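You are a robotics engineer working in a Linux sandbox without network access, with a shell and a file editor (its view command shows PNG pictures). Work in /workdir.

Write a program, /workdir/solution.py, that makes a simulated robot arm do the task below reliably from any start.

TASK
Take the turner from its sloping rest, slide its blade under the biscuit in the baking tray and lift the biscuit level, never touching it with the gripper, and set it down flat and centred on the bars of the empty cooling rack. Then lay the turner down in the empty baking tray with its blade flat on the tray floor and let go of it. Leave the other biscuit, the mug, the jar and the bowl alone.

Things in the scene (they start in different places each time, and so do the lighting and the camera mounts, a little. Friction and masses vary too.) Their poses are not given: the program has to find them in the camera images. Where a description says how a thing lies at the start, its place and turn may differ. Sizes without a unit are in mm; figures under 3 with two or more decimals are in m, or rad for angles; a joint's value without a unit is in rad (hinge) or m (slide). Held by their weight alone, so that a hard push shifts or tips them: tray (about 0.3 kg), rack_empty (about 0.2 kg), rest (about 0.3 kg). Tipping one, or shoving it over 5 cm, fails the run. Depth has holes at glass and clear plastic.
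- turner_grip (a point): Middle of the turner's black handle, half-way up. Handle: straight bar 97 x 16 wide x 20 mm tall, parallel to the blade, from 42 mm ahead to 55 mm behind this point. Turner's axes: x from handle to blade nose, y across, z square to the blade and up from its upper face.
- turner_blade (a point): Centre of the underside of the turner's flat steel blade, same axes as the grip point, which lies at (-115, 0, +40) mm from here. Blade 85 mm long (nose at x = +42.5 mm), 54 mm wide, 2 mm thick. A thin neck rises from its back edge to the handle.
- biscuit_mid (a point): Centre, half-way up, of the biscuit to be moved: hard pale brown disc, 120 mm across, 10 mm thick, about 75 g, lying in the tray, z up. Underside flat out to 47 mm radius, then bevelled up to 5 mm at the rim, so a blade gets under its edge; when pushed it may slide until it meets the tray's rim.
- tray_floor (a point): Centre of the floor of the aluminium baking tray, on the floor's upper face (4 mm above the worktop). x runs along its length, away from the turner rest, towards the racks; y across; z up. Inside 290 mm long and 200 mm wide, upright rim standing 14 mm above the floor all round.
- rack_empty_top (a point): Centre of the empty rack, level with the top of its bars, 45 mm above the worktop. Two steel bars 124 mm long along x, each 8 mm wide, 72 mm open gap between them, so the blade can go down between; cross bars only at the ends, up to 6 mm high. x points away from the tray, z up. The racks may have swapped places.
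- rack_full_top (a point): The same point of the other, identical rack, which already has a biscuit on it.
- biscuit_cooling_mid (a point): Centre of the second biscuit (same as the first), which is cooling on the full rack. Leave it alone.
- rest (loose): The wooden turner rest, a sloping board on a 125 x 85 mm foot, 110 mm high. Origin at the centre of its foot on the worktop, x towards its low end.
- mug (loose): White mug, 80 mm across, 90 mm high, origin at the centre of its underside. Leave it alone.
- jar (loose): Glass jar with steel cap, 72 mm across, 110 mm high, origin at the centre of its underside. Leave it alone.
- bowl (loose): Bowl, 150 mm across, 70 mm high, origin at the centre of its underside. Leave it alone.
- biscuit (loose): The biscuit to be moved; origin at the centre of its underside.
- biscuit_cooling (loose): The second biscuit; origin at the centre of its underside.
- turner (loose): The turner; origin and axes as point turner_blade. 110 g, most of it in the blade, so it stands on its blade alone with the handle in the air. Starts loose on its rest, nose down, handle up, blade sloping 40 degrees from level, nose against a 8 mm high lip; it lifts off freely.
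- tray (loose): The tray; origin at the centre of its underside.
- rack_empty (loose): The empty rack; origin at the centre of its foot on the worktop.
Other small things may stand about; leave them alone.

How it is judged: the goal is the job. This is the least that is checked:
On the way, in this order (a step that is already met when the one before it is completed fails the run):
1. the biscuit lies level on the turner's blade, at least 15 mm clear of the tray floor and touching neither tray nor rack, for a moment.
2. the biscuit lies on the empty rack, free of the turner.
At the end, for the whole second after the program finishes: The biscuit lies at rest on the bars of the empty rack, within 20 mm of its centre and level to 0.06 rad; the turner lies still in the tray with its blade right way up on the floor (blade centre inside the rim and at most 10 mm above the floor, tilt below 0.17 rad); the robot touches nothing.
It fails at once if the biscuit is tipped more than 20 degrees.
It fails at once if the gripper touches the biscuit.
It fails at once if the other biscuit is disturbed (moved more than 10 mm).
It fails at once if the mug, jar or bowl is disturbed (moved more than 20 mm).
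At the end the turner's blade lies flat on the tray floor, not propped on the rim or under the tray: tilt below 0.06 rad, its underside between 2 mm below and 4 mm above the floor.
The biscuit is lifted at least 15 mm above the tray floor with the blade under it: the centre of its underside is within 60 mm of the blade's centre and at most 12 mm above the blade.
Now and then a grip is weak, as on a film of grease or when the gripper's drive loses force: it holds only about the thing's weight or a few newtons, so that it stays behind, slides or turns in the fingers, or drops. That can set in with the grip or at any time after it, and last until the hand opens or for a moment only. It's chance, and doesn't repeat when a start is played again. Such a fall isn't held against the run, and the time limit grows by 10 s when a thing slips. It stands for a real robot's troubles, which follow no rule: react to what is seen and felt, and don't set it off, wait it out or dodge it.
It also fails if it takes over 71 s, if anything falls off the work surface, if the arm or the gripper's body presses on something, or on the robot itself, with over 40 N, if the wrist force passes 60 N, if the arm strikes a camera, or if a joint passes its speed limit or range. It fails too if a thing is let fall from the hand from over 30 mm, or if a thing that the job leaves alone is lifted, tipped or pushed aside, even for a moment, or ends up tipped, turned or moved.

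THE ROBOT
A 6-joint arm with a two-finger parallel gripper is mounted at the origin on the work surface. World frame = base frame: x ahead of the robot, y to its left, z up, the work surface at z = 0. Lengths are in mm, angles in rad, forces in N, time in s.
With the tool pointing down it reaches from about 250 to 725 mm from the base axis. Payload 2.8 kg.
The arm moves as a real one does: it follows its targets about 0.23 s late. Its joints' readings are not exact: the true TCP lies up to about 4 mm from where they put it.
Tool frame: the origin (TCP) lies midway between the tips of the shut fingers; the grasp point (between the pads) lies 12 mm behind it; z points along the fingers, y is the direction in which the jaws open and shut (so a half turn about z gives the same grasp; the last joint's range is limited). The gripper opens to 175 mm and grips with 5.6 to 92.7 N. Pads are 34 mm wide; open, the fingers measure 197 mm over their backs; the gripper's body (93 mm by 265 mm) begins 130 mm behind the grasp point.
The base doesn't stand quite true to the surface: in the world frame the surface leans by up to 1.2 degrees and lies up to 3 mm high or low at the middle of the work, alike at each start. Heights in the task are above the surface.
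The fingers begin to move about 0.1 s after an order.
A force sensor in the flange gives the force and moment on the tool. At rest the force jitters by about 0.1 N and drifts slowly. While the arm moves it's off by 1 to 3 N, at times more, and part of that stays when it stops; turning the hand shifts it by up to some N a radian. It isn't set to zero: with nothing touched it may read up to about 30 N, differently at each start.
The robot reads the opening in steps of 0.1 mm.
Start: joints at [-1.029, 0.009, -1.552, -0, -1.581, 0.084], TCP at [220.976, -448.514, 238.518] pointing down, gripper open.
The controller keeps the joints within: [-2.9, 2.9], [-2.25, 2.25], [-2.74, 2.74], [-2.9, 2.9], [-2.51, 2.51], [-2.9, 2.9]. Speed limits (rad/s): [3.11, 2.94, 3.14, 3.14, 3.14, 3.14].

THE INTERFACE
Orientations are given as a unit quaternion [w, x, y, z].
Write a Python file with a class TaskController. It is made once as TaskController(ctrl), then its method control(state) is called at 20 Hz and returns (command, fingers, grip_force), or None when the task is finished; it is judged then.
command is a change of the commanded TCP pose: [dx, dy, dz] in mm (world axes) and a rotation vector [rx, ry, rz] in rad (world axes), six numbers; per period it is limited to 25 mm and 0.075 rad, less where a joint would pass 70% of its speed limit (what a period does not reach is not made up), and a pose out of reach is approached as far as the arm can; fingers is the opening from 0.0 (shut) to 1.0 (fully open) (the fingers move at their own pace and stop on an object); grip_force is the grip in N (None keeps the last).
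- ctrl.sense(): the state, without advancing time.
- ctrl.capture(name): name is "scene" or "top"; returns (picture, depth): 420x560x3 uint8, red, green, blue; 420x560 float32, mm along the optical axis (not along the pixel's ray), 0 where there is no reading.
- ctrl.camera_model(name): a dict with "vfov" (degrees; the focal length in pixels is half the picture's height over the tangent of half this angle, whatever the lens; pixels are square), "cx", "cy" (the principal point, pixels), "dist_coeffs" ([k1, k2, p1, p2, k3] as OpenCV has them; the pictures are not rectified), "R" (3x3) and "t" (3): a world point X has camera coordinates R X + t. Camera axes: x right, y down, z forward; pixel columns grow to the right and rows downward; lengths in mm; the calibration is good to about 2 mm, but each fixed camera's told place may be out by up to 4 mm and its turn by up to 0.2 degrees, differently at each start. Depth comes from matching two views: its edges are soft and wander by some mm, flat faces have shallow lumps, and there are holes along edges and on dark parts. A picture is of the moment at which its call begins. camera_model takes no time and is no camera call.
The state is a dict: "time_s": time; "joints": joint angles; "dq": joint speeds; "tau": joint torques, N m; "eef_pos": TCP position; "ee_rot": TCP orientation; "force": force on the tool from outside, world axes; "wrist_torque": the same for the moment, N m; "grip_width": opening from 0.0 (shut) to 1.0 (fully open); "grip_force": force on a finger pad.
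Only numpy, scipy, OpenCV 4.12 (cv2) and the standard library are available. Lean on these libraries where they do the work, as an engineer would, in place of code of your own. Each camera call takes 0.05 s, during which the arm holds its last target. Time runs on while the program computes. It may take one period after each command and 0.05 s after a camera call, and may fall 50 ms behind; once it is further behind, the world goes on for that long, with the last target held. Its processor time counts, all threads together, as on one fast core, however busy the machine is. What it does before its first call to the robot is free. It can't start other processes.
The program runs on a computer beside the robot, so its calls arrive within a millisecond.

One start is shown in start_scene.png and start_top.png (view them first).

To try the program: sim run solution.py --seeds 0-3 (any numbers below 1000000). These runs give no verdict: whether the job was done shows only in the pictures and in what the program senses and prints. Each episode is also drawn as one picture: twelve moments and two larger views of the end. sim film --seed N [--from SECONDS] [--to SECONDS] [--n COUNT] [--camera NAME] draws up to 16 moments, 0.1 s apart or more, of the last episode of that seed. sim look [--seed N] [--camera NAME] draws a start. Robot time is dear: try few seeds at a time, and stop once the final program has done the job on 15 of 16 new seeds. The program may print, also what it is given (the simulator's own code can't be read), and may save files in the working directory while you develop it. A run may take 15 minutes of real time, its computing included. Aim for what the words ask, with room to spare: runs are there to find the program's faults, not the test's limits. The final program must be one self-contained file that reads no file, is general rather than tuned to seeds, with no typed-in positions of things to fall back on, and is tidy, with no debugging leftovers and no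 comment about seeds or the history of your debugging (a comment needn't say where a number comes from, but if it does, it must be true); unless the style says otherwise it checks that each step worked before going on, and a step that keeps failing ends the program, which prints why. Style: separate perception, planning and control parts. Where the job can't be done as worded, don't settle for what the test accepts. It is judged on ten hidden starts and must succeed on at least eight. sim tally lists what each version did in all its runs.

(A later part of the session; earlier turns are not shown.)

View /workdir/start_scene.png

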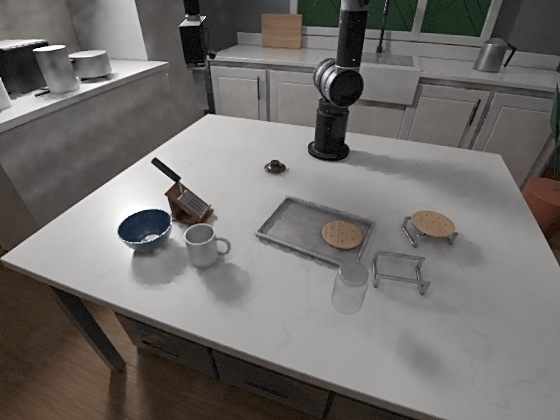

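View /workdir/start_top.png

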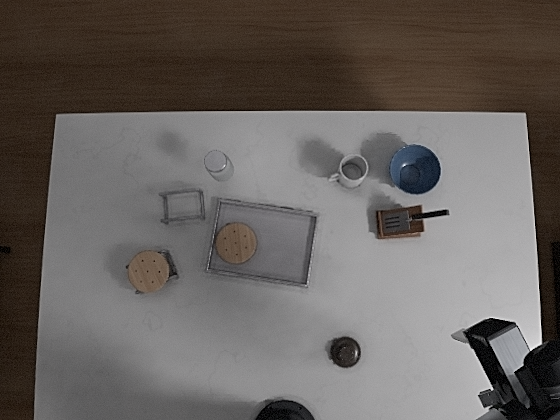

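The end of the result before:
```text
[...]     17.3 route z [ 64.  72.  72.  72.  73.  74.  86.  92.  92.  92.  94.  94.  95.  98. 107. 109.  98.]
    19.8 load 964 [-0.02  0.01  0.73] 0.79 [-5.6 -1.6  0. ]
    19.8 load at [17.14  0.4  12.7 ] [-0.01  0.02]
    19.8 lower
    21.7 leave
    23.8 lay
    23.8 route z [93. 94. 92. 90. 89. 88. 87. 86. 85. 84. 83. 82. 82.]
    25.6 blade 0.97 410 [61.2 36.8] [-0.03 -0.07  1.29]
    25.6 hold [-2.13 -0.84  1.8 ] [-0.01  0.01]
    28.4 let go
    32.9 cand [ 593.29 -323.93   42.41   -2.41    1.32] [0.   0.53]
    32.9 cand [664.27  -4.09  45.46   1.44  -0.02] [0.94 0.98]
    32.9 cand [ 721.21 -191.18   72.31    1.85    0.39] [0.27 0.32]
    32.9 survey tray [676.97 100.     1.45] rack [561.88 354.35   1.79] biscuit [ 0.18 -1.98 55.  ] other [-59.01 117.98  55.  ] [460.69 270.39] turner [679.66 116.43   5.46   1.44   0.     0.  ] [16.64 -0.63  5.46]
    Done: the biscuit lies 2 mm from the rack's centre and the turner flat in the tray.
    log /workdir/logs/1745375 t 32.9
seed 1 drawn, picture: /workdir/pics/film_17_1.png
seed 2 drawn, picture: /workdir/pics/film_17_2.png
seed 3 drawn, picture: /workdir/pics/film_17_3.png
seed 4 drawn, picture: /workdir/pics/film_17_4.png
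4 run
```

```bash
cd /workdir; cat > pl.py <<'E'
import pickle,sys,numpy as np,cv2
rows=[]
for f in sys.argv[1:]:
    L=pickle.load(open('logs/%s.pkl'%f,'rb'));R=[]
    for e in L:
        if e[0]=='state':S=e[2]
        if e[0]=='note' and 'cmd' in e[2]:R.append([e[1],*S['force'],e[2]['m'],e[2]['meas'][2],S['grip_force']])
    R=np.array(R);im=np.full((400,1900,3),255,'u1');sx=1900/R[-1,0]
    for t in range(int(R[-1,0])+1): cv2.line(im,(int(t*sx),0),(int(t*sx),400),(230,)*3);cv2.putText(im,str(t),(int(t*sx),395),0,.4,(0,0,0))
    for y in range(0,400,50): cv2.line(im,(0,y),(1900,y),(230,)*3)
    med=np.median(R,0)
    for y,c in ((100-(R[:,1]-med[1])*10,(0,0,255)),(100-(R[:,2]-med[2])*10,(0,160,0)),(100-(R[:,3]-med[3])*10,(255,0,0)),(300-(R[:,4]-med[4])*200,(0,0,0)),(400-R[:,5],(0,160,255)),(400-R[:,6],(200,0,200))):
        cv2.polylines(im,[np.c_[R[:,0]*sx,y].astype('i4')],False,c)
    for e in L:
        if e[0]=='dbg' and e[2][0] in('take','scoop','touch','lift','carry','lower','leave','lay','let go'): cv2.putText(im,e[2][0],(int(e[1]*sx),12),0,.45,(0,0,0))
    rows.append(im)
cv2.imwrite('h.png',np.vstack(rows))
E
python3 pl.py 1747858 1747237 1745739 1745375
```

View /workdir/h.png

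View /workdir/pics/film_17_4.png

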